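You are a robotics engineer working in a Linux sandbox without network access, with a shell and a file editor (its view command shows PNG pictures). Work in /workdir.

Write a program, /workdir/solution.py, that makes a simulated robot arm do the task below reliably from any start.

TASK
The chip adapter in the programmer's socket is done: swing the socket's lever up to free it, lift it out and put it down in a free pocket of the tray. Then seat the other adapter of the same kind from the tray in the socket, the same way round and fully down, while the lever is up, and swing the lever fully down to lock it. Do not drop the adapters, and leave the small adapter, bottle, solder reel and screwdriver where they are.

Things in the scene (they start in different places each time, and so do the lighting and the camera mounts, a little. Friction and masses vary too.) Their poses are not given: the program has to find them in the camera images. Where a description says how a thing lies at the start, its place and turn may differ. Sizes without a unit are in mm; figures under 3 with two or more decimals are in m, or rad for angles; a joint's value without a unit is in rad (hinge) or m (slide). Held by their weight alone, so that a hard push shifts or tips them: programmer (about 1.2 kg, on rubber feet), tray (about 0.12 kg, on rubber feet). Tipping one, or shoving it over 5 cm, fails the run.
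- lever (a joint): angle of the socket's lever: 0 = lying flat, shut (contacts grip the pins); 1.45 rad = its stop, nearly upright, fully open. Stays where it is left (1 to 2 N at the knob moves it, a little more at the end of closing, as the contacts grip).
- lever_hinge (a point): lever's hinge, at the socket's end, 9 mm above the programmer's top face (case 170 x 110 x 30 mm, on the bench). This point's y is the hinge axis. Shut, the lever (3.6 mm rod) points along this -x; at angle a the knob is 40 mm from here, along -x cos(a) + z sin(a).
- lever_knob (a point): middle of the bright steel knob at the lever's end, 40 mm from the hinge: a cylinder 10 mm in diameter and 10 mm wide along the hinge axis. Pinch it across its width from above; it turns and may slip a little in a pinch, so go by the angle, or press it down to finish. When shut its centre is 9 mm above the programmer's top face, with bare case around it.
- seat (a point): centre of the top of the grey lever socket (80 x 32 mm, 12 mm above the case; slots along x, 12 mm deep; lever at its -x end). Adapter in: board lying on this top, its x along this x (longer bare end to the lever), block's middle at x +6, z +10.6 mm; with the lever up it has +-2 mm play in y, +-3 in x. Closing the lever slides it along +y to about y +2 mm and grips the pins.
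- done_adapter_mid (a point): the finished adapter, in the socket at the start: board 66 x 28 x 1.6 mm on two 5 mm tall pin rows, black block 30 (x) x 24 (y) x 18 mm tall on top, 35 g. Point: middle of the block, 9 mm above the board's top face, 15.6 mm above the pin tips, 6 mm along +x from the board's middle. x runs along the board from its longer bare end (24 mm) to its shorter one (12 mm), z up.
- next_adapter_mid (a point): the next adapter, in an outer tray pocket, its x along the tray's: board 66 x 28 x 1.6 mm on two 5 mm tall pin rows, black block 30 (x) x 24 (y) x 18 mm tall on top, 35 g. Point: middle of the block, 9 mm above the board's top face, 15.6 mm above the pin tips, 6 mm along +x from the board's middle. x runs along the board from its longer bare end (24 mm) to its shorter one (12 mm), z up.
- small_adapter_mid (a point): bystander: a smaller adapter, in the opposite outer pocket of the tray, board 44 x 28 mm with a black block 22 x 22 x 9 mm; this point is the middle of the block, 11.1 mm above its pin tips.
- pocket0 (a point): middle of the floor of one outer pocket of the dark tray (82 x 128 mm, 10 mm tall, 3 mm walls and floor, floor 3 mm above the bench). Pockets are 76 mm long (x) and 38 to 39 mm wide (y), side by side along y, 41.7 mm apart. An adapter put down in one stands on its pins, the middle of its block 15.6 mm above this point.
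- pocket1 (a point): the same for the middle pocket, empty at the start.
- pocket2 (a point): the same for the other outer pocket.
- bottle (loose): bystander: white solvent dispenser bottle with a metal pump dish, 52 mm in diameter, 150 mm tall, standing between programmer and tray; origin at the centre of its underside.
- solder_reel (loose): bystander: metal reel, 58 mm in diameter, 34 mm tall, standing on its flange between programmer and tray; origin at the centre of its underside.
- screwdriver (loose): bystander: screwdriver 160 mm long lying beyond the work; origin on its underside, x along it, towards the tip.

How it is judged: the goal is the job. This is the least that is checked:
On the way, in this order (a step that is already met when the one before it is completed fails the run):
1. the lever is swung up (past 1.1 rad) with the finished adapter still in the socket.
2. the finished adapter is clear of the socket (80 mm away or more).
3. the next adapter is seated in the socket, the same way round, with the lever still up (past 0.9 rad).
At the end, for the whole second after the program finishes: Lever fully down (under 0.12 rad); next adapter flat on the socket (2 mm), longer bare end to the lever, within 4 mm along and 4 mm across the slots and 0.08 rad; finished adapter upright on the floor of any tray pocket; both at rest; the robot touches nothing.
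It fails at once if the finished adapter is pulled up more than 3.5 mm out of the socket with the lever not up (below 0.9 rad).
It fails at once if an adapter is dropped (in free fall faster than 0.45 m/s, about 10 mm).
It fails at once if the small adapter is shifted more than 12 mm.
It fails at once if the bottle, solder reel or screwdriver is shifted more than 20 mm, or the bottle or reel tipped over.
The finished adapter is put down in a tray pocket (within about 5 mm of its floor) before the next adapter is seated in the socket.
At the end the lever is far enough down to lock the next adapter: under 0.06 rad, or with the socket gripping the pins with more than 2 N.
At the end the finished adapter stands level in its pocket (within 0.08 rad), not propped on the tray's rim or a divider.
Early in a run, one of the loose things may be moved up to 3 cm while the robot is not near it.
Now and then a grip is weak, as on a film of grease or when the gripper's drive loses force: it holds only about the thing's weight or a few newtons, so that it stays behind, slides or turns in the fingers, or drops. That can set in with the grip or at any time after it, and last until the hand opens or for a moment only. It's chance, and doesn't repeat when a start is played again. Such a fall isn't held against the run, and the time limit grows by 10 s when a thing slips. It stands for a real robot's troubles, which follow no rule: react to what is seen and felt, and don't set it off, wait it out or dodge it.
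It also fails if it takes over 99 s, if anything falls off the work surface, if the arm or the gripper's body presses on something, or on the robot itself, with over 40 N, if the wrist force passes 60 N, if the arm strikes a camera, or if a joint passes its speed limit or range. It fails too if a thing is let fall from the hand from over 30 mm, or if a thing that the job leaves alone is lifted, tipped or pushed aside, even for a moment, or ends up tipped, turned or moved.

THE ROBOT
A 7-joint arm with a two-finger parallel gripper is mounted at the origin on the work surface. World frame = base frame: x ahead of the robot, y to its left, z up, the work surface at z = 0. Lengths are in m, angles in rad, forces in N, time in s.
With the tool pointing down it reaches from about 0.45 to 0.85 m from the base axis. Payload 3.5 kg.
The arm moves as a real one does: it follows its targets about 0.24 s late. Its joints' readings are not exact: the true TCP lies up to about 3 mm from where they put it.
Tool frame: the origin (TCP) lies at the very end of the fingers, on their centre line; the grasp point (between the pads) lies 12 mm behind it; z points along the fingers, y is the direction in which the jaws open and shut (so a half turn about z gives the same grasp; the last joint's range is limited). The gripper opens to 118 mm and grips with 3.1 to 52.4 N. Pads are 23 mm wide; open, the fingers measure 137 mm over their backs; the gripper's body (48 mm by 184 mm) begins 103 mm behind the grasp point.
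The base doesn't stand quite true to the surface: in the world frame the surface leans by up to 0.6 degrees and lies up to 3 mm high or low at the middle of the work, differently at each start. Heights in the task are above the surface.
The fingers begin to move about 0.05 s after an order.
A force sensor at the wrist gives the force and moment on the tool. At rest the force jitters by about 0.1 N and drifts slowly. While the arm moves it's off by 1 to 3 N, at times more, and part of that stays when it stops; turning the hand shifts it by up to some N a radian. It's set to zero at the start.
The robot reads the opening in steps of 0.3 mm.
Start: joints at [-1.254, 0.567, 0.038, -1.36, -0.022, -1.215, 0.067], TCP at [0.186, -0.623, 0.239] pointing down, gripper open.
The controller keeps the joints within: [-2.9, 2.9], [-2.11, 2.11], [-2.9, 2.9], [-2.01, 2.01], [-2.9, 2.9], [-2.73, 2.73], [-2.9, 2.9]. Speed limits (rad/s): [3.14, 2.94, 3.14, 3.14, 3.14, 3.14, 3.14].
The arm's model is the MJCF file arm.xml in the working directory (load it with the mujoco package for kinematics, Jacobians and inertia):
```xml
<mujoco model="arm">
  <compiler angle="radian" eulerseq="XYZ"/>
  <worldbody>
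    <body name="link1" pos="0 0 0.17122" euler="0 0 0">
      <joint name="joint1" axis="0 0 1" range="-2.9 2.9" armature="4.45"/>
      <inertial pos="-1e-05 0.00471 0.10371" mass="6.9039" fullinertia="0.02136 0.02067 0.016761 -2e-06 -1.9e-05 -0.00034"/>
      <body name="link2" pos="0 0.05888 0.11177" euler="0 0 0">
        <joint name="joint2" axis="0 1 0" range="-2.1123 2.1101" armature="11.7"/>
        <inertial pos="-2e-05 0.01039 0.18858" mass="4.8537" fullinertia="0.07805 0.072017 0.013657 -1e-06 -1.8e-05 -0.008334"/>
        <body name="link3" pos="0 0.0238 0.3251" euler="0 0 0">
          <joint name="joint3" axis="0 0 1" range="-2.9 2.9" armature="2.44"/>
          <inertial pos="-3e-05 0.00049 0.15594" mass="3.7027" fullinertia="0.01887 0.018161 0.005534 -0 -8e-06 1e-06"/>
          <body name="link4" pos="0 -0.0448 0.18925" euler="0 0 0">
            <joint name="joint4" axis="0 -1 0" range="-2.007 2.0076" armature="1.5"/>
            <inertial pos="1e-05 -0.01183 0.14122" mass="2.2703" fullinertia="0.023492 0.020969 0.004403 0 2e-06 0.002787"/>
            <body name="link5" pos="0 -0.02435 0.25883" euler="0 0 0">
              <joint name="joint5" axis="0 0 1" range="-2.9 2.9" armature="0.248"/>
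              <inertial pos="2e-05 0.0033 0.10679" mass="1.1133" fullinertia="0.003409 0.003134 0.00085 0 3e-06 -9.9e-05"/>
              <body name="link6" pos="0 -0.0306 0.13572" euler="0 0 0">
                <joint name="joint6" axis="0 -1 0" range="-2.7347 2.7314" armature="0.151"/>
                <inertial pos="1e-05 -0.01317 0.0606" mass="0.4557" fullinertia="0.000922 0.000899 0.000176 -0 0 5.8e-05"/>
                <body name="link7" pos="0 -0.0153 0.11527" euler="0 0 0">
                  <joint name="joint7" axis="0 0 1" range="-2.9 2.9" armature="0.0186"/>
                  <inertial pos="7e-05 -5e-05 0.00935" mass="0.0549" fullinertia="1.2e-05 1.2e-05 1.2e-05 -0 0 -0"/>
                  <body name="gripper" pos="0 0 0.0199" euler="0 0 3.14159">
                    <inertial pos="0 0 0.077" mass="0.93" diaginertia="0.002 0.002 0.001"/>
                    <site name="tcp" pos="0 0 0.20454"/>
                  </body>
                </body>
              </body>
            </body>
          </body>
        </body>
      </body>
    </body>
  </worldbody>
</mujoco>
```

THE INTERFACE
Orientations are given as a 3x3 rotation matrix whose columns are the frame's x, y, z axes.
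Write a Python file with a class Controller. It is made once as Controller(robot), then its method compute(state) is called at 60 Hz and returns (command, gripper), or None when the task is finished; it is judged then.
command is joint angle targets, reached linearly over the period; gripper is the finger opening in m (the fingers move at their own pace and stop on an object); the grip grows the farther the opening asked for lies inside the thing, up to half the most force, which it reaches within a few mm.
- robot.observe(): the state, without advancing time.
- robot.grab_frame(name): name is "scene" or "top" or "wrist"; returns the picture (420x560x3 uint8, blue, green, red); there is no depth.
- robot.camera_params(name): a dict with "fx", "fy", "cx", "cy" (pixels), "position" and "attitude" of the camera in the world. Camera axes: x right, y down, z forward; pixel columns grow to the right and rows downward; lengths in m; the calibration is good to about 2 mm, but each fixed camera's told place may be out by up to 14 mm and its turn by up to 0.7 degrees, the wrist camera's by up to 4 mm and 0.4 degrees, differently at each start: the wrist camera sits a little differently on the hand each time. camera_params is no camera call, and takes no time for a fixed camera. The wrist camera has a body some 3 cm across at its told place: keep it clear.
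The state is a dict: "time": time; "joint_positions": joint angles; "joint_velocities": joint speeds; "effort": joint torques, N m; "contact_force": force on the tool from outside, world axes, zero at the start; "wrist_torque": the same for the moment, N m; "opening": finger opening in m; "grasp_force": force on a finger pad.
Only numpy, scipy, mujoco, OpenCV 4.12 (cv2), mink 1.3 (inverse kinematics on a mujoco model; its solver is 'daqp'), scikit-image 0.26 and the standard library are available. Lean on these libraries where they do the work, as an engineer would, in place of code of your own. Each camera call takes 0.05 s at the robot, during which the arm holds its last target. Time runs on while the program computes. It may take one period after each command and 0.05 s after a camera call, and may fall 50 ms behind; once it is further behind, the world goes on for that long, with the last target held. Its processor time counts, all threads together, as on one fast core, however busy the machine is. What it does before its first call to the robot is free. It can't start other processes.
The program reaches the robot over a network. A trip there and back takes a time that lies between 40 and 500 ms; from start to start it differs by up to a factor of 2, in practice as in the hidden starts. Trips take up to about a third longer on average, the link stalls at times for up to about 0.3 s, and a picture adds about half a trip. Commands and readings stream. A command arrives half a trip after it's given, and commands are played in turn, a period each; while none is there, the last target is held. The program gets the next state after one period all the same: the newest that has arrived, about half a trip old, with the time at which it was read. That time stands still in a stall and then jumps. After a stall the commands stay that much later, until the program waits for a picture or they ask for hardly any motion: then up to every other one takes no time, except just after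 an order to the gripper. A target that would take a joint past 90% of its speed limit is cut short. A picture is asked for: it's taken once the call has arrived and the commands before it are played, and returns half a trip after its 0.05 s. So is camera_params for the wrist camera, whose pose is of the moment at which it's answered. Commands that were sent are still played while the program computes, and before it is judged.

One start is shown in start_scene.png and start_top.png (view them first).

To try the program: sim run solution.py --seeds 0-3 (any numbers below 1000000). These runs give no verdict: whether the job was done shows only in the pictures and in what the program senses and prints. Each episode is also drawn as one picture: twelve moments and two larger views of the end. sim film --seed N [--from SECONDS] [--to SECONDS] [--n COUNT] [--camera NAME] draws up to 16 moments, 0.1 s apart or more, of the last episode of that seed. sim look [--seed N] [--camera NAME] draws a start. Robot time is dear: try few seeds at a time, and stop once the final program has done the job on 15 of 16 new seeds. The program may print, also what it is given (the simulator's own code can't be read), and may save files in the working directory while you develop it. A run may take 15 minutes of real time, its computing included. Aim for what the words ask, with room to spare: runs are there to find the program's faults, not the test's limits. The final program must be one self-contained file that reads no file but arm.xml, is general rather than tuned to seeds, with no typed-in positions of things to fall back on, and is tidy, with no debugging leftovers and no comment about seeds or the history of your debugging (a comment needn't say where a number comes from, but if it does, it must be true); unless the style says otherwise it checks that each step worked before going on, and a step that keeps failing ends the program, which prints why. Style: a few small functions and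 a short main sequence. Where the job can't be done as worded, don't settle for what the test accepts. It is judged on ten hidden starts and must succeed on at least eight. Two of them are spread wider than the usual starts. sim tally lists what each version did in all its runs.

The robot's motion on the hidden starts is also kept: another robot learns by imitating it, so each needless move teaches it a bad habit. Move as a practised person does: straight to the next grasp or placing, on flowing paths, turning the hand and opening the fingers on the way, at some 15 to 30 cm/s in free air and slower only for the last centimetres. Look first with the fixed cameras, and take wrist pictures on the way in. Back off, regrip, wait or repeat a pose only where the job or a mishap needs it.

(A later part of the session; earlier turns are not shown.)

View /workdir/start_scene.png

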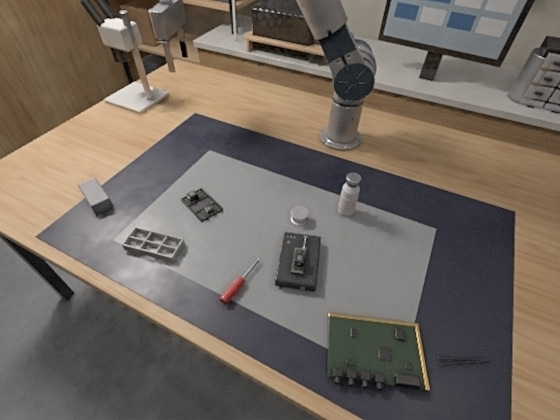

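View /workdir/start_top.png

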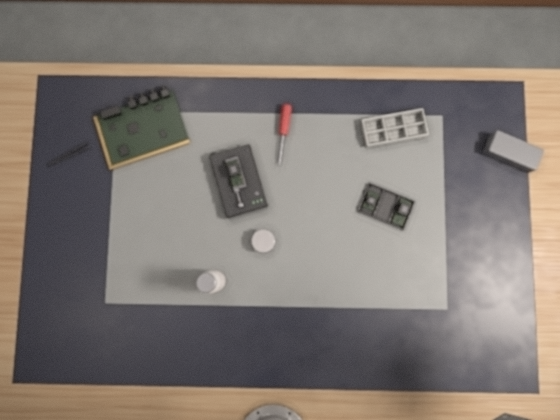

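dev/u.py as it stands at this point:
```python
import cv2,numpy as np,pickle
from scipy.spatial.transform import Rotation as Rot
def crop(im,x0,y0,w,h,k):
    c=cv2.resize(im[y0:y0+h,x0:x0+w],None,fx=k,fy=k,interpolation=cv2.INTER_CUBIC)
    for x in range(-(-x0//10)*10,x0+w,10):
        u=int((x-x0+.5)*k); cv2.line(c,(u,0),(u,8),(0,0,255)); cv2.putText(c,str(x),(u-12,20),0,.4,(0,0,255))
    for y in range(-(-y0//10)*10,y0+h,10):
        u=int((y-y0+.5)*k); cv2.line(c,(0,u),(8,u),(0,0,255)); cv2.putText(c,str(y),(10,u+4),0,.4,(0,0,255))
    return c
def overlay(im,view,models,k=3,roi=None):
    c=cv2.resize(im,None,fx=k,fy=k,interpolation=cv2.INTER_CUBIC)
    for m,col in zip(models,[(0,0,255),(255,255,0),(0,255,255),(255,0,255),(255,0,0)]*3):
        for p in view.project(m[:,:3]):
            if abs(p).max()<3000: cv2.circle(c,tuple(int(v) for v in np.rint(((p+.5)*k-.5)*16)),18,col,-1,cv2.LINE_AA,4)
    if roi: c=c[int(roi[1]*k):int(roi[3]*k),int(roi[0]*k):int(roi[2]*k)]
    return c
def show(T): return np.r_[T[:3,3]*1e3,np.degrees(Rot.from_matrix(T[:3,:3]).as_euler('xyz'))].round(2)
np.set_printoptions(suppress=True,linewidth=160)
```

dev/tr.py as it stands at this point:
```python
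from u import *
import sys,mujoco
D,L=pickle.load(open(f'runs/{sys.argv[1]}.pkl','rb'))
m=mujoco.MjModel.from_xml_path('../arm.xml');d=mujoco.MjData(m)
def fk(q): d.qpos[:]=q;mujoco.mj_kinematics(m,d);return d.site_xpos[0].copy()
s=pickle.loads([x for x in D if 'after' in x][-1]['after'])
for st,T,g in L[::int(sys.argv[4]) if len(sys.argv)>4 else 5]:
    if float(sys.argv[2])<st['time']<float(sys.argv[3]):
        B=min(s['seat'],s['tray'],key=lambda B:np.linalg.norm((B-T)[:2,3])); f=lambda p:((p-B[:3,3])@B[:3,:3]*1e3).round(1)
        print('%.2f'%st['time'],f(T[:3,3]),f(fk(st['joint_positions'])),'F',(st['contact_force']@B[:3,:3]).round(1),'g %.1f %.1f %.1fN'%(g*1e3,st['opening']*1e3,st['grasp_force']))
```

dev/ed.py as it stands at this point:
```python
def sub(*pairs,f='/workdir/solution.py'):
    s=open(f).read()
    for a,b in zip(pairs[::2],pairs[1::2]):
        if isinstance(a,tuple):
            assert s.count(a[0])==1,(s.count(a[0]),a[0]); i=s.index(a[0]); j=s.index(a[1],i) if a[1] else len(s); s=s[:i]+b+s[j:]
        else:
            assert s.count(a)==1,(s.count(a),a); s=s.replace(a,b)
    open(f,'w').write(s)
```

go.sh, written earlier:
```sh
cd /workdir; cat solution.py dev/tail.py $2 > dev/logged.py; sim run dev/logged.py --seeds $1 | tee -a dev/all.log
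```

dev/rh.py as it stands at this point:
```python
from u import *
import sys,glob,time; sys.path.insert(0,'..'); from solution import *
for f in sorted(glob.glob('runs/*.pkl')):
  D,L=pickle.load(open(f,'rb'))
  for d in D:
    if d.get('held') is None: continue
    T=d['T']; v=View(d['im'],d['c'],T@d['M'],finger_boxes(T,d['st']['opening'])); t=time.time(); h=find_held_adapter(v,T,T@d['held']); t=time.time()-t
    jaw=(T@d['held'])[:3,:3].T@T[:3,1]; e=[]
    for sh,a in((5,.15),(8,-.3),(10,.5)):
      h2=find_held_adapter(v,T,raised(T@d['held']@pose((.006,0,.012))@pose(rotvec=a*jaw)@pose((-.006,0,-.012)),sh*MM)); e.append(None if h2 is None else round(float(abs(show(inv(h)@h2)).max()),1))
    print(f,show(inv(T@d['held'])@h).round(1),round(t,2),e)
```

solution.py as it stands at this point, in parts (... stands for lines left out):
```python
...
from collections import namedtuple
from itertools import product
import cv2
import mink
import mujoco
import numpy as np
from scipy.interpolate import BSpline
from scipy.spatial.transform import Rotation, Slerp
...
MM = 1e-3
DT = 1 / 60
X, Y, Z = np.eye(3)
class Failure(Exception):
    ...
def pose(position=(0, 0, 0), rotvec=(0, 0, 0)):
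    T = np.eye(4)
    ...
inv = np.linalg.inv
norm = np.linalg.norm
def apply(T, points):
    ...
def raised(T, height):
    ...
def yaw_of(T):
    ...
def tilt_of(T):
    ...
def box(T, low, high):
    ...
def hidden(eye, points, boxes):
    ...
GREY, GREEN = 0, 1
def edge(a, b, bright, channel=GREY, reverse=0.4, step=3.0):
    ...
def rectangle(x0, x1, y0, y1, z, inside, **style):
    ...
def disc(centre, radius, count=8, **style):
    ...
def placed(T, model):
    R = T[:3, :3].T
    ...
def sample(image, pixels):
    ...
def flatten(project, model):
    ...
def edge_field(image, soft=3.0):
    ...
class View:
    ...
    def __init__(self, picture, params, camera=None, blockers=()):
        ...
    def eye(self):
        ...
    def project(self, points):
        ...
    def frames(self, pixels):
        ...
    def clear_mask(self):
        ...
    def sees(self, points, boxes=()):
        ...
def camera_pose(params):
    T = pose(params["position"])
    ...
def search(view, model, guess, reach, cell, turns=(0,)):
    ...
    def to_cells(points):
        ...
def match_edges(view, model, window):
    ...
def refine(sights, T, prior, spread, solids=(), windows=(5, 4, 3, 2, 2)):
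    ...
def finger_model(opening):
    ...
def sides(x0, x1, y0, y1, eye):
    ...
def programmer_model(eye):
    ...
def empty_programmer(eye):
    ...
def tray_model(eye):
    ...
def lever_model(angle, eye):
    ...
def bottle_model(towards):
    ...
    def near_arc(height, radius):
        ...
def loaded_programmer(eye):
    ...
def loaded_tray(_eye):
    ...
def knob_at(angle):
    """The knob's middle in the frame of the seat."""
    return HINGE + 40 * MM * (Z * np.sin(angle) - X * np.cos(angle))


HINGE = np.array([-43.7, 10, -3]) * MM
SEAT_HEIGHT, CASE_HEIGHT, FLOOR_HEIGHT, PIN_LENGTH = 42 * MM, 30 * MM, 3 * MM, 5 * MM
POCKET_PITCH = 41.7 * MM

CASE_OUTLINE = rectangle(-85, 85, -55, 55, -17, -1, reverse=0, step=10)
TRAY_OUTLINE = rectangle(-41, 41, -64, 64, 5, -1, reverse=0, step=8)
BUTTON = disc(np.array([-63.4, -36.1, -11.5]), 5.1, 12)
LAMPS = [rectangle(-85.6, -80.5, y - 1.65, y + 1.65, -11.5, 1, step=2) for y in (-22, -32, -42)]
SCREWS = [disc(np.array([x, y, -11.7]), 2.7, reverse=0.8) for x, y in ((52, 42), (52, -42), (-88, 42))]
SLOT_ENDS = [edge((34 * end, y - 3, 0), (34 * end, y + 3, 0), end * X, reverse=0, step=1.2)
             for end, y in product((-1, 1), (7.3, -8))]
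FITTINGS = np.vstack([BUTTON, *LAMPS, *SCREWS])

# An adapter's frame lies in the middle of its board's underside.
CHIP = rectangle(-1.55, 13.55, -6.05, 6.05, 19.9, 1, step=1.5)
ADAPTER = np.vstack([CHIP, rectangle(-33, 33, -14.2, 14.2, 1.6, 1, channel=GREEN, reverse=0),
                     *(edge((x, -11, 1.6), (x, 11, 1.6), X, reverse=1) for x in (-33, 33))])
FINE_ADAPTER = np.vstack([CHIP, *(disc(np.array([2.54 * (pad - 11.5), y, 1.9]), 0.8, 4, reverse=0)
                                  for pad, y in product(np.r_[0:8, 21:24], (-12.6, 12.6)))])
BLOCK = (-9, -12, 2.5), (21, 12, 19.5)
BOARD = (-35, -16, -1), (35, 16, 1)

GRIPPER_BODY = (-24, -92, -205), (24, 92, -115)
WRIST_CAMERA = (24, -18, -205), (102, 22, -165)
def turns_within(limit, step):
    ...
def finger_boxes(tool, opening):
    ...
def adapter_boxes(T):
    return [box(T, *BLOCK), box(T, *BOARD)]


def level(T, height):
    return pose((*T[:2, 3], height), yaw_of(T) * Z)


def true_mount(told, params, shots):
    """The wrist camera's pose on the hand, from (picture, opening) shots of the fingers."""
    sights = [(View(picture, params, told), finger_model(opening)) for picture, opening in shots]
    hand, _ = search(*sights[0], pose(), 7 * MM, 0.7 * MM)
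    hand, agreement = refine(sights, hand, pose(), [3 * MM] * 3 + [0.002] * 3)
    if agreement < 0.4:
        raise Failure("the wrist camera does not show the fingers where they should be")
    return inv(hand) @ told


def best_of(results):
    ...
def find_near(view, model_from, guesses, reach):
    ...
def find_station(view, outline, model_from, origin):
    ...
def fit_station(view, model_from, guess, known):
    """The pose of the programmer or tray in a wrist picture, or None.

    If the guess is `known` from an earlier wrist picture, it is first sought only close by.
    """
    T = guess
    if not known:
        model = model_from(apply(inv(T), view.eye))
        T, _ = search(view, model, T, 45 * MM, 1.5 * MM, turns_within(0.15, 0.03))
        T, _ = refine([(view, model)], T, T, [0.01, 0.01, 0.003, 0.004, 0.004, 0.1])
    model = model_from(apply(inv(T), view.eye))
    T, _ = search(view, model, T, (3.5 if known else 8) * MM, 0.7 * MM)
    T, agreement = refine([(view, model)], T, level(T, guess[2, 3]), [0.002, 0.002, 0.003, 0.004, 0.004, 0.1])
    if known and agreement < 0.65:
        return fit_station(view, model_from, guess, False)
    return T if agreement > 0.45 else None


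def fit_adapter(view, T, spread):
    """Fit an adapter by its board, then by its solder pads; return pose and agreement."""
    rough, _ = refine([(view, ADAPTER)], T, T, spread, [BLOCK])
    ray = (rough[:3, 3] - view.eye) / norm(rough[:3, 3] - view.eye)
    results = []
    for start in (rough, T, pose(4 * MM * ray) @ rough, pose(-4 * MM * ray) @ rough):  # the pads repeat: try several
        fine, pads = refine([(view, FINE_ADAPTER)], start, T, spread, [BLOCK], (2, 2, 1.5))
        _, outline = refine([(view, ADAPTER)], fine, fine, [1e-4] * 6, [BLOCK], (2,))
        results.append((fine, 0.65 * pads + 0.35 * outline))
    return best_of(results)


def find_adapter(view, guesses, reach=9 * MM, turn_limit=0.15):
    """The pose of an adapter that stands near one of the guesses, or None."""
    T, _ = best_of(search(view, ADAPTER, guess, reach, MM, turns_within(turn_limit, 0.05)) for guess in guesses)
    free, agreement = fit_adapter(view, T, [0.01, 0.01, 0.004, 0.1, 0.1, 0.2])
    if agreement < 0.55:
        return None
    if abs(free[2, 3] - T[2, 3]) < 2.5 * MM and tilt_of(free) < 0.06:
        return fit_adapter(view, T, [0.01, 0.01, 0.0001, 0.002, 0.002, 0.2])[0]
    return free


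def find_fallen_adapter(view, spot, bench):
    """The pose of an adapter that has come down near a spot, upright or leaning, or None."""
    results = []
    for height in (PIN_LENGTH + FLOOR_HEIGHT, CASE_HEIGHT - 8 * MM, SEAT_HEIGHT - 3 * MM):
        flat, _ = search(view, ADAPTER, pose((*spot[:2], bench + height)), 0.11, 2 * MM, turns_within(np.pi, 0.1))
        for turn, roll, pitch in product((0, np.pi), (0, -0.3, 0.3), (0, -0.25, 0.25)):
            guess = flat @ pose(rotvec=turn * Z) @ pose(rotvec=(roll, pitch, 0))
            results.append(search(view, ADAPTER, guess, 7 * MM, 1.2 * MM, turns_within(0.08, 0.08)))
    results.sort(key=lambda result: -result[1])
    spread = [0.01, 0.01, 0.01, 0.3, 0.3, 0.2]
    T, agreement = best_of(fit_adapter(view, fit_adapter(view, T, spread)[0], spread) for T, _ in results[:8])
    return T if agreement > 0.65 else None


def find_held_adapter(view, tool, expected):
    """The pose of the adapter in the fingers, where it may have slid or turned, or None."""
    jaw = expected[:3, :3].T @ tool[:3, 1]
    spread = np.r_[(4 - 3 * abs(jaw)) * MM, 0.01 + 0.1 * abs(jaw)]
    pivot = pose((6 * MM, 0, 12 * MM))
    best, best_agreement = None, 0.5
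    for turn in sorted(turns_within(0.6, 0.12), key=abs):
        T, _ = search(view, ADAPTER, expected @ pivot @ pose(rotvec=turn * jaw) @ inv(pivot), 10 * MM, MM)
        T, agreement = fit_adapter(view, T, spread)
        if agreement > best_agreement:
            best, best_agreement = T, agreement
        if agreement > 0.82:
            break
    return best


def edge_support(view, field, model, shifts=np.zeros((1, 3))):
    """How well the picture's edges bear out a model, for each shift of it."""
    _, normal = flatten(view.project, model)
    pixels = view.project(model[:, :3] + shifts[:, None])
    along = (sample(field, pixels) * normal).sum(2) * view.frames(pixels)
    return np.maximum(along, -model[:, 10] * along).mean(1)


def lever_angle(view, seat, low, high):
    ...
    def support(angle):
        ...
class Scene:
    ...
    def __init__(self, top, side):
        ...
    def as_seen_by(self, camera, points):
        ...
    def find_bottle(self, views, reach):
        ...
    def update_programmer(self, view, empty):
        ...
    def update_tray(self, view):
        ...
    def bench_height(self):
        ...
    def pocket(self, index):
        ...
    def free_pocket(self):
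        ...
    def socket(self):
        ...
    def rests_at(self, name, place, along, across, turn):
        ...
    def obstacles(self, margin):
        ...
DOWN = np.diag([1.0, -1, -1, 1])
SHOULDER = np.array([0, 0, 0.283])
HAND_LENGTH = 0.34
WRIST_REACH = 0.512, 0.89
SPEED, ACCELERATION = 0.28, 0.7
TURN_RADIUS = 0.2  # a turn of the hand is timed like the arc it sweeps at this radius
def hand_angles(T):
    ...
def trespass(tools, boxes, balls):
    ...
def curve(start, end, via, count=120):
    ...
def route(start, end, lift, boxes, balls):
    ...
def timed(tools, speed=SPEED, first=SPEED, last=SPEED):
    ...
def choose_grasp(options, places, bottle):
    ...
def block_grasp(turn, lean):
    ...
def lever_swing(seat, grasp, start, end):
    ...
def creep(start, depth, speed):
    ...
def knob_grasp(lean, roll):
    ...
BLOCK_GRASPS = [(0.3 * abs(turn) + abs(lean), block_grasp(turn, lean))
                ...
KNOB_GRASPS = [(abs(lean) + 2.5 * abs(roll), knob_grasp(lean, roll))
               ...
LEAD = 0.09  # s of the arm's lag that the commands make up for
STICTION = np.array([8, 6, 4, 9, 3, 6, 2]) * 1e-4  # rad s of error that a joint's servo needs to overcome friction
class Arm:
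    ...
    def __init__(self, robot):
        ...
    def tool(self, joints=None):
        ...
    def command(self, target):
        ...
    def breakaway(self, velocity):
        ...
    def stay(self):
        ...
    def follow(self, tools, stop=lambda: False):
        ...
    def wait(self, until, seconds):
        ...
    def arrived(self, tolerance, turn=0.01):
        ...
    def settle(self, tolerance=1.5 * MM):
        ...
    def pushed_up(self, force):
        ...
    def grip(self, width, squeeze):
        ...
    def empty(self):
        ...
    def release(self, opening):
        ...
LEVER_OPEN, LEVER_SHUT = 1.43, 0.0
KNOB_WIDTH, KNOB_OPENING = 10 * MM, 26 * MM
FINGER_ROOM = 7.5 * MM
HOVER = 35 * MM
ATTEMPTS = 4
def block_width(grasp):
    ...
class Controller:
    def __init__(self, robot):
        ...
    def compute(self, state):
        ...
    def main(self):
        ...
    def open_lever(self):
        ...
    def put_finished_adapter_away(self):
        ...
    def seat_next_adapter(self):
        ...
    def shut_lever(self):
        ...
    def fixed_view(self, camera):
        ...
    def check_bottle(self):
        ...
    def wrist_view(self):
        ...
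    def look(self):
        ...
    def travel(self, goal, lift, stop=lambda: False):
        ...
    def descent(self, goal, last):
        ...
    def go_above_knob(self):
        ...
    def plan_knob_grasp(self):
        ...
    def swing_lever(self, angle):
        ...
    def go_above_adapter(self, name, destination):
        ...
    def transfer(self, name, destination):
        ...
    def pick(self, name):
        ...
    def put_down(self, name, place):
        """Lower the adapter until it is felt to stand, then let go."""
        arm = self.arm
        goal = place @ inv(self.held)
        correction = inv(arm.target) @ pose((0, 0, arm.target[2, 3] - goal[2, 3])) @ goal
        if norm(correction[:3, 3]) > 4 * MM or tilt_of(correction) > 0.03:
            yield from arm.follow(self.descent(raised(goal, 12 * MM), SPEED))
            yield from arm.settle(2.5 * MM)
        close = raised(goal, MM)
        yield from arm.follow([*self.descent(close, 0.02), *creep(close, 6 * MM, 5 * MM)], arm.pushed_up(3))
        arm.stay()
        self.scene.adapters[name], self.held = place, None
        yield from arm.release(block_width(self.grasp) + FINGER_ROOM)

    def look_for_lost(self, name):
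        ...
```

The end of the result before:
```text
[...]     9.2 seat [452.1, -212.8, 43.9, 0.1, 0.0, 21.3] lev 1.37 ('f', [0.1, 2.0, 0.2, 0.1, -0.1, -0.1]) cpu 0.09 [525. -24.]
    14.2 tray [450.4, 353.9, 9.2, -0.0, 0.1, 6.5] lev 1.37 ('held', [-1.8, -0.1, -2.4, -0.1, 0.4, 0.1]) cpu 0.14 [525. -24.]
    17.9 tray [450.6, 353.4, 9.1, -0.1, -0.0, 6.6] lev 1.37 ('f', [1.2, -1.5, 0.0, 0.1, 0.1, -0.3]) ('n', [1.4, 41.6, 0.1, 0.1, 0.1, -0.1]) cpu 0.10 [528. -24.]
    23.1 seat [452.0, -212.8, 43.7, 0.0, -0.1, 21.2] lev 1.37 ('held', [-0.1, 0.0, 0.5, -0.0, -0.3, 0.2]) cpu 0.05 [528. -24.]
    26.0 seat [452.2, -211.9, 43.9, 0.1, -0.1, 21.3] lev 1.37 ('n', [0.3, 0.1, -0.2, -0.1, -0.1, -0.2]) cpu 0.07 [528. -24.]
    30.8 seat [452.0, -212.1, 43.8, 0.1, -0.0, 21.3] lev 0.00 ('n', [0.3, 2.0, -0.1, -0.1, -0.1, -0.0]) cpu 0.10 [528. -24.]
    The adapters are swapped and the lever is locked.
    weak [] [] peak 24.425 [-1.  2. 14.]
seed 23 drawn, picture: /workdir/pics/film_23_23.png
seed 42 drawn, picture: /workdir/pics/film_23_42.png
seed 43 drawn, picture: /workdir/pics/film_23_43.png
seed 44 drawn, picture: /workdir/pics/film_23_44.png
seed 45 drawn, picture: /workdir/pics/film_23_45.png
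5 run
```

```bash
cd /workdir/dev; cat > v2.py <<'E'
from u import *
import sys; sys.path.insert(0,'..'); from solution import *
out=[]
for tag,i in (('413437',2),('426731',3),('431344',2),('416981',2)):
    D,L=pickle.load(open(f'runs/{tag}.pkl','rb')); d=[d for d in D if d['n']=='wrist'][i]
    s=pickle.loads(d['after']); v=View(d['im'],d['c'],d['T']@d['M']); ms=[placed(s['tray'],tray_model(apply(inv(s['tray']),v.eye)))]
    if d['held'] is not None: ms+=[placed(d['T']@d['held'],FINE_ADAPTER)]
    out.append(overlay(d['im'],v,ms,3.3,(150,150,430,360)))
cv2.imwrite('m.png',np.vstack([np.hstack(out[:2]),np.hstack(out[2:])]))
E
python v2.py
```

View /workdir/dev/m.png

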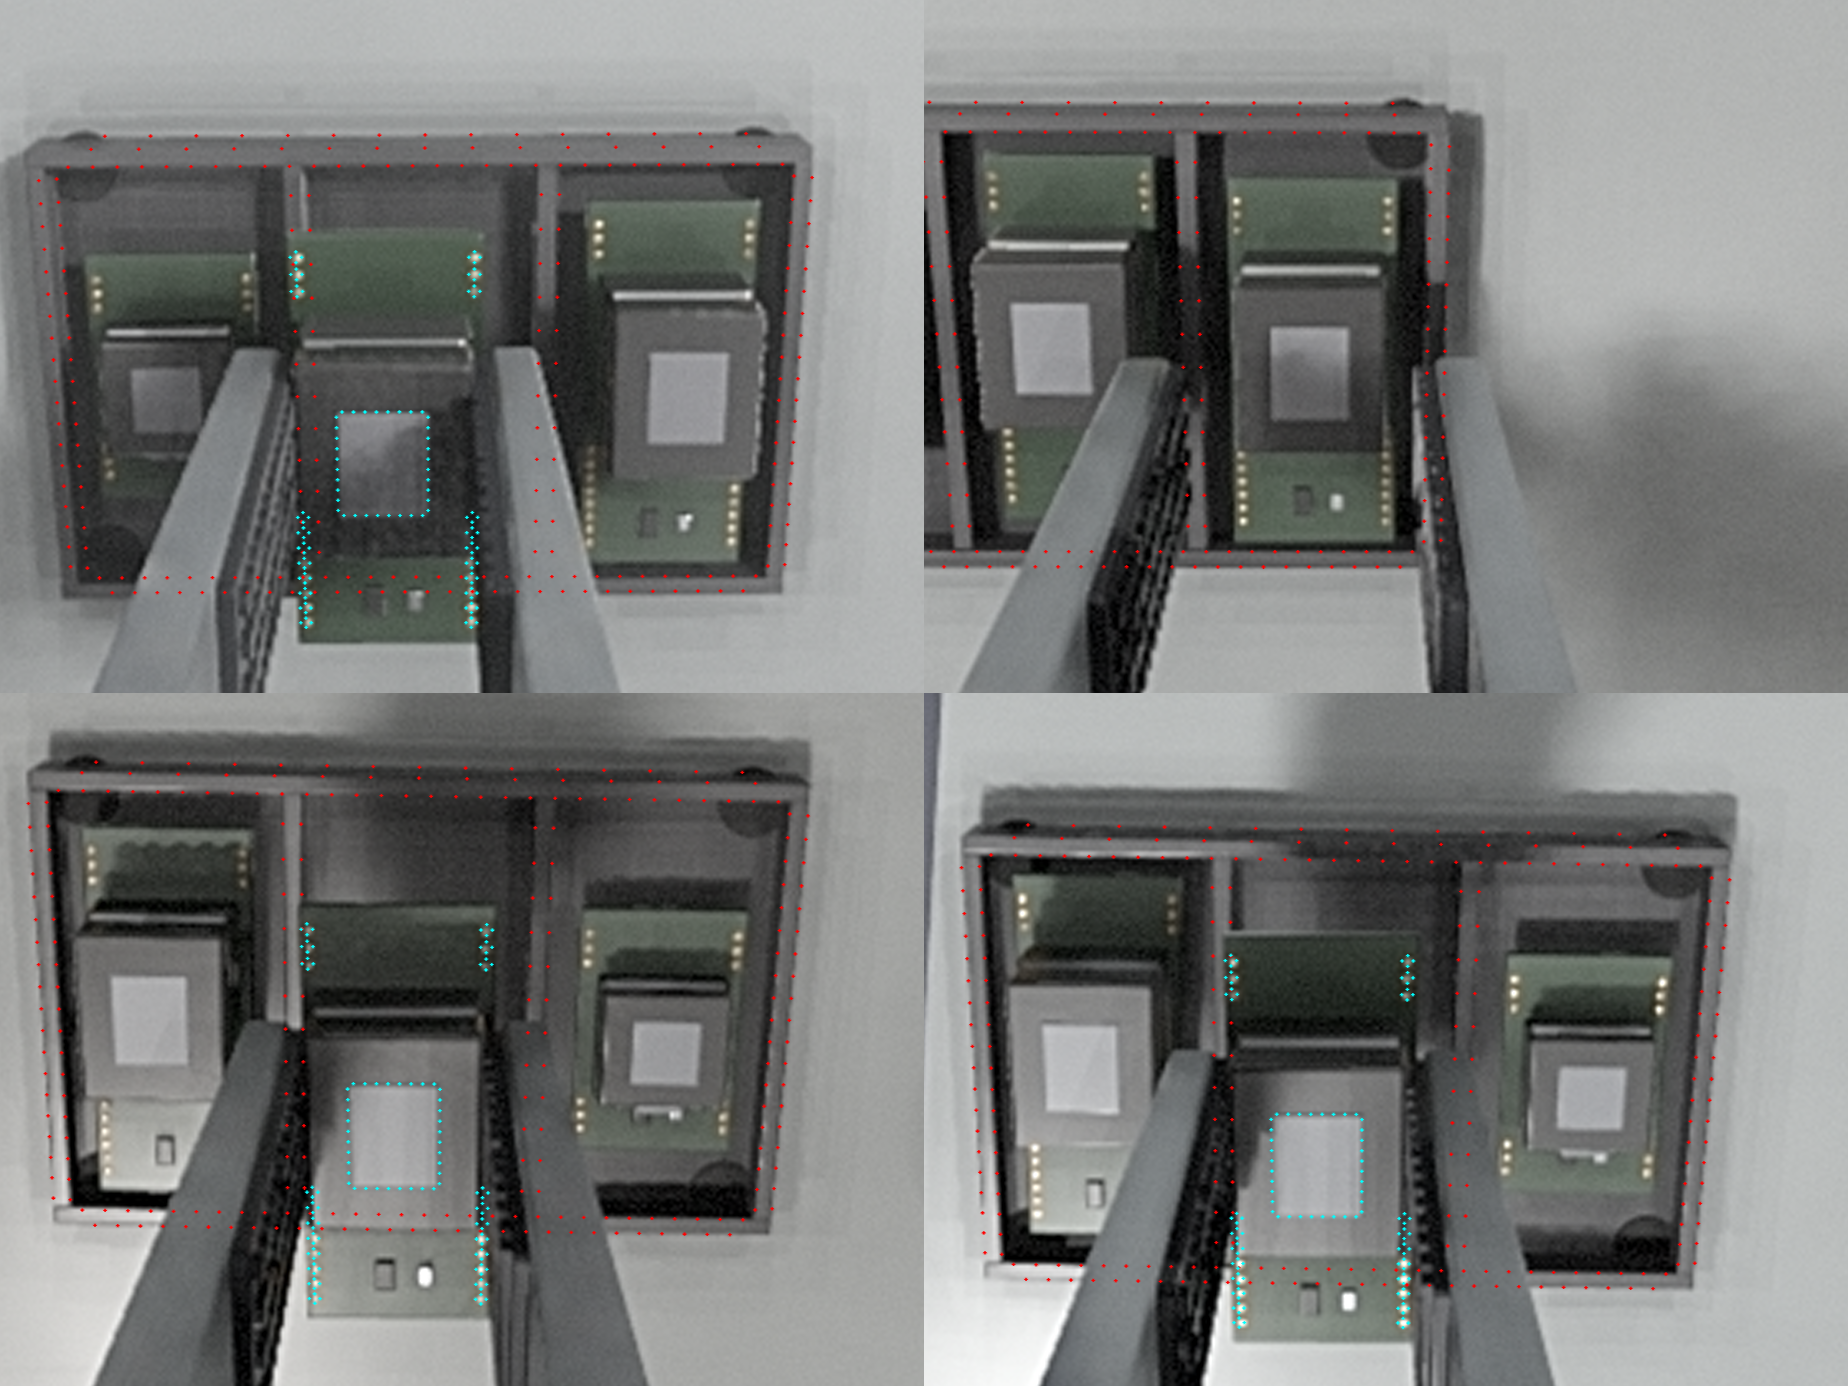

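```bash
cd /workdir/dev; python tr.py 426731 15.6 18.6 6; python - <<'E'
from u import *
import sys; sys.path.insert(0,'..'); from solution import *
D,L=pickle.load(open('runs/426731.pkl','rb')); d=[d for d in D if d['n']=='wrist'][3]; print(show(d['T']),[show(l[1]) for l in L if 17.4<l[0]['time']<17.6][-1])
out=[]
for tag,i in(('426731',0),('413437',0),('413437',5),('431344',3)):
  D,L=pickle.load(open(f'runs/{tag}.pkl','rb')); d=[d for d in D if d['n']=='wrist'][i]; T=pickle.loads(d['after'])['adapters']['finished' if i==0 else 'next']; v=View(d['im'],d['c'],d['T']@d['M'])
  x,y=np.meshgrid(np.arange(-15,-35,-.05),np.arange(10,-10,-.05),indexing='ij')
  r=cv2.remap(d['im'],v.project(apply(T,np.dstack([x*MM,y*MM,0*x+.0024]))).astype('f'),None,cv2.INTER_CUBIC); r[::100]=r[:,::100]=(0,0,255); out.append(r)
cv2.imwrite('m.png',np.hstack(out))
E
```

View /workdir/dev/m.png

```text
15.62 [ 7.6 -1.5 15.3] [ 7.8 -1.7 16.7] F [-0.2 -0.1  0.1] g 20.0 23.9 26.2N
15.72 [ 7.6 -1.5 14.8] [ 7.8 -1.7 16.2] F [-0.2 -0.  -0.3] g 20.0 23.9 26.2N
15.82 [ 7.6 -1.5 14.3] [ 7.8 -1.7 15.7] F [-0.5 -0.3  0.1] g 20.0 23.9 26.2N
15.92 [ 7.6 -1.5 13.8] [ 7.8 -1.7 15.2] F [-0.3 -0.4  0.2] g 20.0 23.9 26.2N
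16.02 [ 7.6 -1.5 13.3] [ 7.8 -1.8 14.7] F [-0.1 -0.3 -0.2] g 20.0 23.9 26.2N
16.12 [ 7.8 -1.7 14.3] [ 7.8 -1.8 14.2] F [-0.3 -0.4 -0.1] g 31.5 23.9 26.2N
16.22 [ 7.8 -1.7 14.3] [ 7.8 -1.8 13.7] F [-0.2 -0.4 -0.2] g 31.5 23.9 26.2N
16.32 [ 7.8 -1.7 14.3] [ 7.8 -1.8 13.3] F [-0.2 -0.2  0. ] g 31.5 28.5 0.0N
16.62 [ 7.8 -1.8 17.6] [ 7.8 -1.8 13.3] F [-0.1 -0.3  0.2] g 31.5 31.6 0.0N
16.73 [ 7.8 -1.8 23.8] [ 7.8 -1.8 13.3] F [-0.1 -0.3  0.2] g 31.5 31.6 0.0N
16.82 [ 7.8 -1.8 34.7] [ 7.4 -2.2 14.9] F [-0.   0.1 -0.3] g 31.5 31.6 0.0N
16.93 [ 7.5 -4.6 45. ] [ 7.6 -2.  20.4] F [ 0.6 -0.2  0. ] g 31.5 31.6 0.0N
17.02 [  6.7 -13.3  47.8] [ 7.4 -2.1 27.9] F [ 0.  -1.  -0.7] g 31.5 31.6 0.0N
17.12 [  5.3 -27.8  47.8] [ 6.8 -3.  38.4] F [ 0.  -0.7  0.4] g 31.5 31.6 0.0N
17.23 [  4.4 -38.1  47.8] [ 8.3 -6.4 46.4] F [0.1 0.8 0.2] g 31.5 31.6 0.0N
17.32 [  4.1 -41.5  47.8] [  5.5 -18.5  47.9] F [ 0.3 -0.8  0.5] g 31.5 31.6 0.0N
17.43 [  4.1 -41.5  47.8] [  4.3 -31.2  47.9] F [ 0.2 -0.6  0.3] g 31.5 31.6 0.0N
17.52 [  4.1 -41.5  47.8] [  4.2 -38.5  48.1] F [-0.6 -0.7  0.5] g 31.5 31.6 0.0N
17.89 [  4.1 -41.5  45.4] [  4.2 -41.7  47.7] F [-0.3 -0.1 -0. ] g 31.5 31.6 0.0N
17.99 [  4.1 -41.6  36.2] [  4.1 -41.7  47.7] F [-0.3 -0.2  0.1] g 31.5 31.6 0.0N
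18.09 [  4.1 -41.6  23.9] [  4.4 -41.4  47.4] F [-0.2  0.1  0.6] g 31.5 31.6 0.0N
18.19 [  4.1 -41.6  17.6] [  4.8 -41.1  42.7] F [-0.1  0.   0.5] g 31.5 31.6 0.0N
18.29 [  4.1 -41.6  13.2] [  4.7 -41.3  32.4] F [-0.6 -0.7  0.6] g 31.5 31.6 0.0N
18.39 [  4.1 -41.6  12.8] [  3.8 -42.1  21.8] F [-0.5 -0.5 -0.6] g 31.5 31.6 0.0N
18.49 [  4.1 -41.6  12.8] [  3.5 -41.6  15.6] F [-0.2 -0.4 -0.2] g 20.0 31.6 0.0N
18.59 [  4.1 -41.6  12.8] [  3.6 -41.5  13.1] F [-0.5 -0.  -0.2] g 20.0 31.6 0.0N
[461.24 269.86  44.84 179.62  -0.17 -11.02] [460.95 269.4   44.52 179.65  -0.18 -10.96]
```

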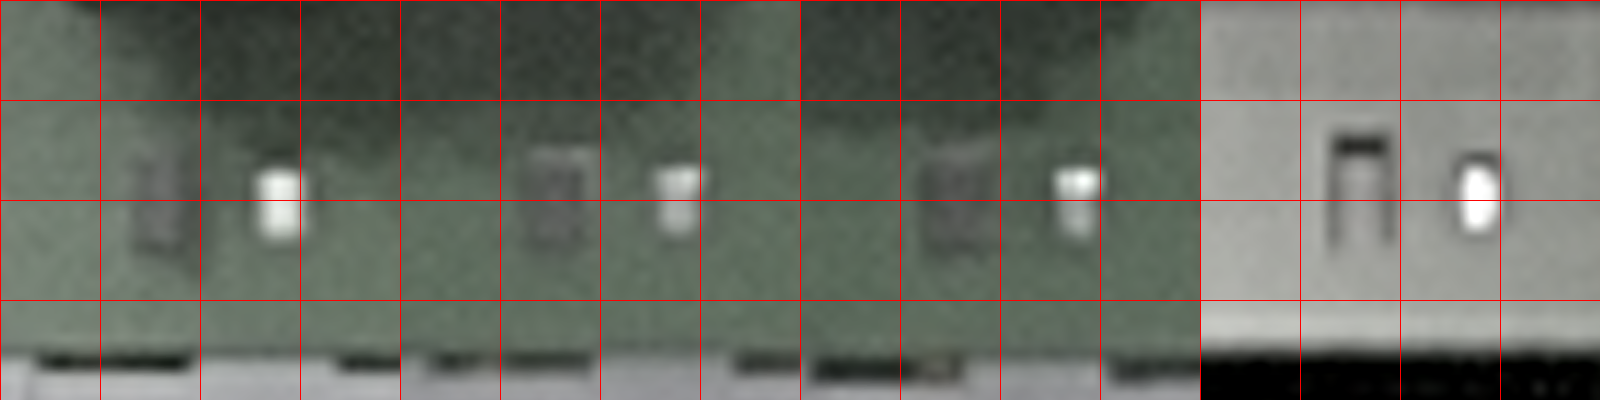

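```bash
cd /workdir/dev; python - <<'E'
from ed import sub
sub('CHIP = rectangle(-1.55, 13.55, -6.05, 6.05, 19.9, 1, step=1.5)','''CHIPS = np.vstack([rectangle(-1.55, 13.55, -6.05, 6.05, 19.9, 1, step=1.5),
                   rectangle(-26.7, -23.4, -5.05, -2.85, 2.4, 1, reverse=0, step=0.7)])''',
'\nADAPTER = np.vstack([CHIP,','\nADAPTER = np.vstack([CHIPS,','FINE_ADAPTER = np.vstack([CHIP,','FINE_ADAPTER = np.vstack([CHIPS,',
('''        T, _ = refine([(view, model)], T, T, [0.01, 0.01, 0.003''','    if known and'),'''    model = model_from(apply(inv(T), view.eye))
    results = []
    for rise in (0, -2, 2) if known else (0, -3, 3, -6, 6, -9, 9):
        start, _ = search(view, model, nearer(view, T, rise * MM), (3.5 if known else 7) * MM, 0.7 * MM)
        results.append(refine([(view, model)], start, level(start, start[2, 3]),
                              [0.002, 0.002, 0.003, 0.004, 0.004, 0.1], windows=(3, 3, 2, 2)))
    T, agreement = best_of(results)
''',
'def true_mount','''def nearer(view, T, rise):
    """The pose moved along the line of sight until it is higher by `rise`."""
    ray = view.eye - T[:3, 3]
    return pose(ray * rise / ray[2]) @ T


def true_mount''',
('    ray = (rough','        fine, pads'),'''    results = []
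    for start in (rough, T, nearer(view, rough, 3.5 * MM), nearer(view, rough, -3.5 * MM)):  # the pads repeat
''',
('    best, best_agreement = None','def edge_support'),'''    results = [fit_adapter(view, expected, spread)]
    for turn in sorted(turns_within(0.6, 0.12), key=abs):
        if best_of(results)[1] > 0.88:
            break
        turned = raised(expected @ pivot @ pose(rotvec=turn * jaw) @ inv(pivot), -4 * MM)
        results.append(fit_adapter(view, search(view, ADAPTER, turned, 10 * MM, 0.7 * MM)[0], spread))
    T, agreement = best_of(results)
    return T if agreement > 0.5 else None


''',
'search(view, ADAPTER, guess, reach, MM, turns_within(turn_limit, 0.05))','search(view, ADAPTER, guess, 9 * MM, 0.7 * MM, turns_within(0.15, 0.05))',
'guesses, reach=9 * MM, turn_limit=0.15):','guesses):',
'creep(close, 6 * MM','creep(close, 12 * MM')
E
cat > rq.py <<'E'
from u import *
import sys,glob,time; sys.path.insert(0,'..'); from solution import *
import solution as S
from multiprocessing import Pool
Q=[];bo=S.best_of
def b2(r): r=bo(r);Q.append(round(float(r[1]),2));return r
S.best_of=b2
def job(f):
  D,L=pickle.load(open(f,'rb')); o={True:[],False:[]};q=[];h=[];ad=[];rng=np.random.default_rng(0);err=0;tm=0
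  for d in D:
    if 'after' not in d: continue
    s=pickle.loads(d['after']);b=pickle.loads(d['scene']); T=d['T']; v=View(d['im'],d['c'],T@d['M'],finger_boxes(T,d['st']['opening']))
    if d['held'] is not None:
      H=find_held_adapter(v,T,T@d['held'])
      if H is None: h.append(None); continue
      h.append((float(abs(show(inv(T@d['held'])@H)).max().round(1)),Q[-1])); v.blockers+=adapter_boxes(H)
    near=bool(norm((T-s['seat'])[:2,3])<norm((T-s['tray'])[:2,3])); m=(programmer_model if d['held'] is None else empty_programmer) if near else tray_model
    g=o[near][-1] if o[near] else b['seat' if near else 'tray']; t=time.time()
    B=fit_station(v,m,g,bool(o[near])); q.append(Q[-1]); tm=max(tm,time.time()-t)
    if not o[near]:
      for _ in range(4): err=max(err,abs(show(inv(B)@fit_station(v,m,level(B,B[2,3])@pose(rng.uniform(-1,1,3)*(.025,.025,.008),Z*rng.uniform(-.07,.07)),False))).max())
    o[near].append(B)
    if d['held'] is None:
      for a in s['adapters'].values():
        if a is not None and norm((a-B)[:2,3])<.1: A=find_adapter(v,[level(a,B[2,3]+(0 if near else .005))]); ad.append(Q[-1] if A is None or abs(A[2,3]-B[2,3]-(0 if near else .005))<.001 else -1)
  return f[5:11],[np.ptp([show(B)[:3] for B in o[k]],axis=0).round(1) for k in o if o[k]],'pert %.1f t %.2f'%(err,tm),min(q),h,min(ad)
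for r in Pool(4).map(job,sorted(glob.glob('runs/*.pkl'))): print(*r)
E
OMP_NUM_THREADS=1 python rq.py;OMP_NUM_THREADS=1 python rh.py | cut -d']' -f2 | tr '\n' ' '
```

```text
394223 [array([0.7, 0.6, 0.2]), array([0.2, 0.4, 0.3])] pert 0.1 t 0.18 0.87 [(0.9, 0.96), (0.9, 0.97)] 0.92
399607 [array([0.7, 0.5, 0.2]), array([0.1, 0.2, 0.1])] pert 0.1 t 0.17 0.85 [(0.4, 0.98), (0.8, 0.97)] 0.89
407651 [array([1.6, 2.8, 0.4]), array([0.1, 0.4, 0.1])] pert 0.2 t 0.17 0.9 [(1.5, 0.97), (0.8, 0.94)] 0.91
413437 [array([0.6, 0.6, 0.6]), array([0.3, 0.5, 0. ])] pert 0.1 t 0.18 0.82 [(0.4, 0.98), (0.8, 0.98)] 0.95
416254 [array([1.8, 1.5, 1.2]), array([0. , 0.2, 0.2])] pert 0.3 t 0.18 0.85 [(0.7, 0.97), (0.4, 0.98)] 0.95
416981 [array([0.2, 1. , 0.5]), array([0.3, 0.5, 0. ])] pert 0.2 t 0.19 0.85 [(2.3, 0.98), (0.3, 0.93)] 0.93
419041 [array([0.8, 1. , 0.6]), array([0.4, 1.1, 0.3])] pert 1.9 t 0.17 0.85 [(0.5, 0.99), (0.6, 0.99)] 0.96
423649 [array([0.7, 1. , 0.6]), array([0.2, 0.7, 0.2])] pert 0.2 t 0.19 0.85 [(0.8, 0.96), (0.5, 0.89)] 0.89
425217 [array([0.7, 2.9, 0.5]), array([0.2, 0.8, 0.7])] pert 0.1 t 0.17 0.84 [(0.4, 0.96), (0.9, 0.94)] 0.91
426731 [array([0.9, 1.1, 0.1]), array([0.1, 0.3, 0.2])] pert 0.1 t 0.17 0.84 [(0.4, 0.99), (0.8, 0.98)] 0.92
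431344 [array([0.4, 0.3, 0.6]), array([0.2, 0.1, 0. ])] pert 0.2 t 0.17 0.88 [(2.7, 0.78), (0.4, 0.98)] 0.9
447504 [array([0.3, 0.7, 0.7]), array([0.1, 0.5, 0.4])] pert 0.1 t 0.17 0.85 [(0.8, 0.97), (0.8, 0.97)] 0.94
```

```bash
cd /workdir/dev; cat > inj.py <<'E'

_C2=Controller
class Controller(_C2):
    n=0;was=False;t0=None;done=False
    def compute(s,st):
        r=super().compute(st)
        which,delay={'425217':(1,.05),'407651':(2,.05),'447504':(1,1.3),'394223':(2,1.2)}[s.tag]
        h=s.held is not None
        if h and not s.was:
            s.n+=1
            if s.n==which: s.t0=st['time']+delay
        s.was=h
        if r and s.t0 and s.t0<st['time']<s.t0+(.6 if delay<.1 else .2): r=(r[0],.0255)
        return r
E
bash go.sh 0,1,10,41 dev/inj.py | cut -c1-200
```

```text
seed 0: ran (35.08 s, 1.83 s of it while the program computed)
  peaks (forces smoothed over 0.04 s; joint_speed as a share of its limit): {'wrist_N': 10.12, 'joint_speed': 0.28}
  printed:
    tag 425217
    rough [671.9, -140.6, 42.0, 0.0, 0.0, -33.8] [600.5, 203.1, 3.0, 0.0, 0.0, 13.8] [454. -14.   0.]
    4.2 seat [661.2, -140.1, 42.3, 0.2, 0.2, -33.2] lev 0.00 ('f', [0.1, 2.0, -0.0, 0.0, 0.0, 0.0]) cpu 0.28 [454. -14.]
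    9.2 seat [660.4, -138.2, 42.2, 0.2, 0.1, -33.4] lev 1.43 ('f', [0.4, 1.9, 0.1, 0.0, 0.2, -0.1]) cpu 0.11 [444. -14.]
    The finished adapter slipped out of the fingers.
    The step 'put finished adapter away' did not work.
    14.4 seat [660.5, -137.5, 41.9, 0.2, 0.1, -33.3] lev 1.43 ('f', [0.1, 2.1, -0.7, 0.5, 0.6, -0.0]) cpu 0.10 [444. -14.]
    18.1 tray [587.6, 201.3, 10.1, 0.1, -0.0, 15.9] lev 1.43 ('held', [0.4, 0.1, 0.7, 0.0, -0.2, 0.2]) cpu 0.20 [444. -14.]
    21.3 tray [587.7, 200.6, 9.3, 0.0, 0.1, 15.9] lev 1.43 ('f', [0.4, -1.0, 0.8, 0.1, -0.2, -0.3]) ('n', [2.4, 41.8, 0.9, 0.2, -0.2, -0.3]) cpu 0.13 [447. -14.]
    25.1 seat [661.2, -137.7, 42.4, 0.1, 0.2, -33.4] lev 1.43 ('held', [-0.6, 0.2, -0.6, 0.2, 0.1, -0.1]) cpu 0.09 [447. -14.]
    28.3 seat [661.2, -137.8, 42.2, 0.1, 0.2, -33.4] lev 1.43 ('n', [0.4, 0.5, 0.2, -0.1, -0.0, 0.0]) cpu 0.10 [447. -14.]
    33.6 seat [661.0, -137.6, 42.1, 0.3, 0.2, -33.4] lev 0.01 ('n', [0.5, 2.0, 0.3, -0.2, -0.0, -0.0]) cpu 0.14 [447. -14.]
    The adapters are swapped and the lever is locked.
    weak [10.3667] [10.4] peak 10.1667 [ -4. -10.   5.]
seed 1: ran (37.4 s, 1.81 s of it while the program computed)
  peaks (forces smoothed over 0.04 s; joint_speed as a share of its limit): {'wrist_N': 16.76, 'joint_speed': 0.36}
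  printed:
    tag 407651
    rough [518.1, 138.0, 42.0, 0.0, 0.0, 30.4] [614.8, -152.0, 3.0, 0.0, 0.0, -4.6] [461. -32.   0.]
    5.5 seat [526.5, 119.5, 41.4, 0.0, 0.1, 30.8] lev 0.00 ('f', [0.1, 2.0, -0.0, 0.0, 0.0, -0.2]) cpu 0.24 [461. -32.]
    10.4 seat [526.0, 118.4, 41.0, 0.2, 0.1, 31.0] lev 1.38 ('f', [0.6, 2.0, 0.4, -0.1, 0.1, -0.1]) cpu 0.12 [468. -49.]
    14.1 tray [624.7, -171.0, 5.8, -0.0, 0.1, -6.2] lev 1.38 ('held', [-1.0, 0.1, -1.7, 0.1, 0.4, 0.0]) cpu 0.22 [468. -49.]
    17.4 tray [624.7, -170.1, 5.7, 0.2, 0.2, -6.2] lev 1.38 ('f', [0.8, 0.7, 0.0, -0.2, -0.1, -0.2]) ('n', [-0.1, -41.6, 0.2, -0.2, -0.0, 0.1]) cpu 0.11 [472. -53.]
    The next adapter slipped out of the fingers.
    The step 'seat next adapter' did not work.
    23.4 tray [624.4, -171.1, 5.6, 0.2, 0.1, -6.2] lev 1.38 ('f', [0.8, 0.6, 0.1, -0.2, -0.0, -0.2]) ('n', [0.0, -39.9, 0.8, -0.1, 0.4, 0.3]) cpu 0.14 [472. -49.]
    27.2 seat [526.2, 118.7, 41.4, 0.0, 0.1, 30.9] lev 1.38 ('held', [0.8, 0.1, -4.0, 0.2, -2.9, 0.1]) cpu 0.09 [472. -49.]
    30.5 seat [526.4, 119.2, 41.4, 0.2, 0.1, 30.9] lev 1.38 ('n', [-0.2, -0.3, -0.0, -0.1, 0.1, -0.2]) cpu 0.11 [472. -49.]
    35.9 seat [525.0, 121.5, 41.3, 0.2, 0.0, 30.0] lev 0.02 ('n', [-0.1, 1.9, 0.1, -0.1, 0.1, 0.0]) cpu 0.16 [472. -49.]
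    The adapters are swapped and the lever is locked.
    weak [18.7083] [26.6417] peak 32.0667 [  5. -10.  14.]
seed 10: ran (20.82 s, 1.82 s of it while the program computed)
  peaks (forces smoothed over 0.04 s; joint_speed as a share of its limit): {'wrist_N': 6.85, 'joint_speed': 0.28}
  printed:
    tag 447504
    rough [636.6, -162.0, 42.0, 0.0, 0.0, -24.6] [502.4, 116.1, 3.0, 0.0, 0.0, 22.9] [450.   9.   0.]
    4.2 seat [636.8, -164.4, 41.3, 0.1, 0.2, -24.1] lev 0.00 ('f', [-0.0, 2.0, -0.0, 0.0, 0.0, 0.0]) cpu 0.27 [450.   9.]
    9.3 seat [637.3, -163.8, 41.1, 0.1, 0.2, -24.3] lev 1.41 ('f', [0.0, 1.9, 0.2, 0.0, -0.0, -0.0]) cpu 0.14 [447.   5.]
    The finished adapter slipped out of the fingers.
    The step 'put finished adapter away' did not work.
    15.9 tray [501.9, 113.0, 9.2, 0.3, 0.1, 23.5] lev 1.41 ('f', [2.7, -41.6, 0.3, 0.2, 0.0, -0.0]) ('n', [2.6, -41.6, 0.0, 0.0, 0.0, -0.1]) cpu 0.26 [450.   9.]
    The finished adapter slipped out of the fingers.
    Stopped: the finished adapter is not to be seen right side up where it fell.
    weak [11.7417] [17.4667] peak 10.2333 [-4. -8.  5.]
seed 41: ran (21.41 s, 1.33 s of it while the program computed)
  peaks (forces smoothed over 0.04 s; joint_speed as a share of its limit): {'wrist_N': 10.02, 'joint_speed': 0.38}
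  printed:
    tag 394223
    rough [643.1, -97.6, 42.0, 0.0, 0.0, 22.9] [522.0, 160.2, 3.0, 0.0, 0.0, 6.3] [478. -35.   0.]
    4.1 seat [651.2, -106.6, 44.1, -0.2, 0.1, 22.4] lev 0.00 ('f', [0.1, 2.1, -0.0, -0.0, -0.0, 0.1]) cpu 0.27 [478. -35.]
    8.5 seat [651.4, -107.5, 44.1, -0.1, 0.1, 23.0] lev 1.39 ('f', [-0.1, 2.2, -0.0, -0.2, -0.0, 0.0]) cpu 0.13 [478. -49.]
    11.8 tray [532.5, 150.2, 7.0, -0.0, 0.0, 6.9] lev 1.39 ('held', [-0.7, -0.2, -1.0, -0.2, 0.2, 0.0]) cpu 0.20 [478. -49.]
    14.7 tray [532.3, 150.6, 6.7, -0.0, 0.1, 7.0] lev 1.39 ('f', [0.3, 1.2, 0.4, -0.0, -0.1, 0.1]) ('n', [3.0, -41.5, 0.4, -0.0, -0.0, 0.1]) cpu 0.11 [488. -42.]
    The next adapter slipped out of the fingers.
    Stopped: the next adapter is not to be seen right side up where it fell.
    weak [16.9917] [17.1917] peak 13.3333 [-1. -0. 11.]
seed 0 drawn, picture: /workdir/pics/film_27_0.png
seed 1 drawn, picture: /workdir/pics/film_27_1.png
seed 10 drawn, picture: /workdir/pics/film_27_10.png
seed 41 drawn, picture: /workdir/pics/film_27_41.png
4 run
```

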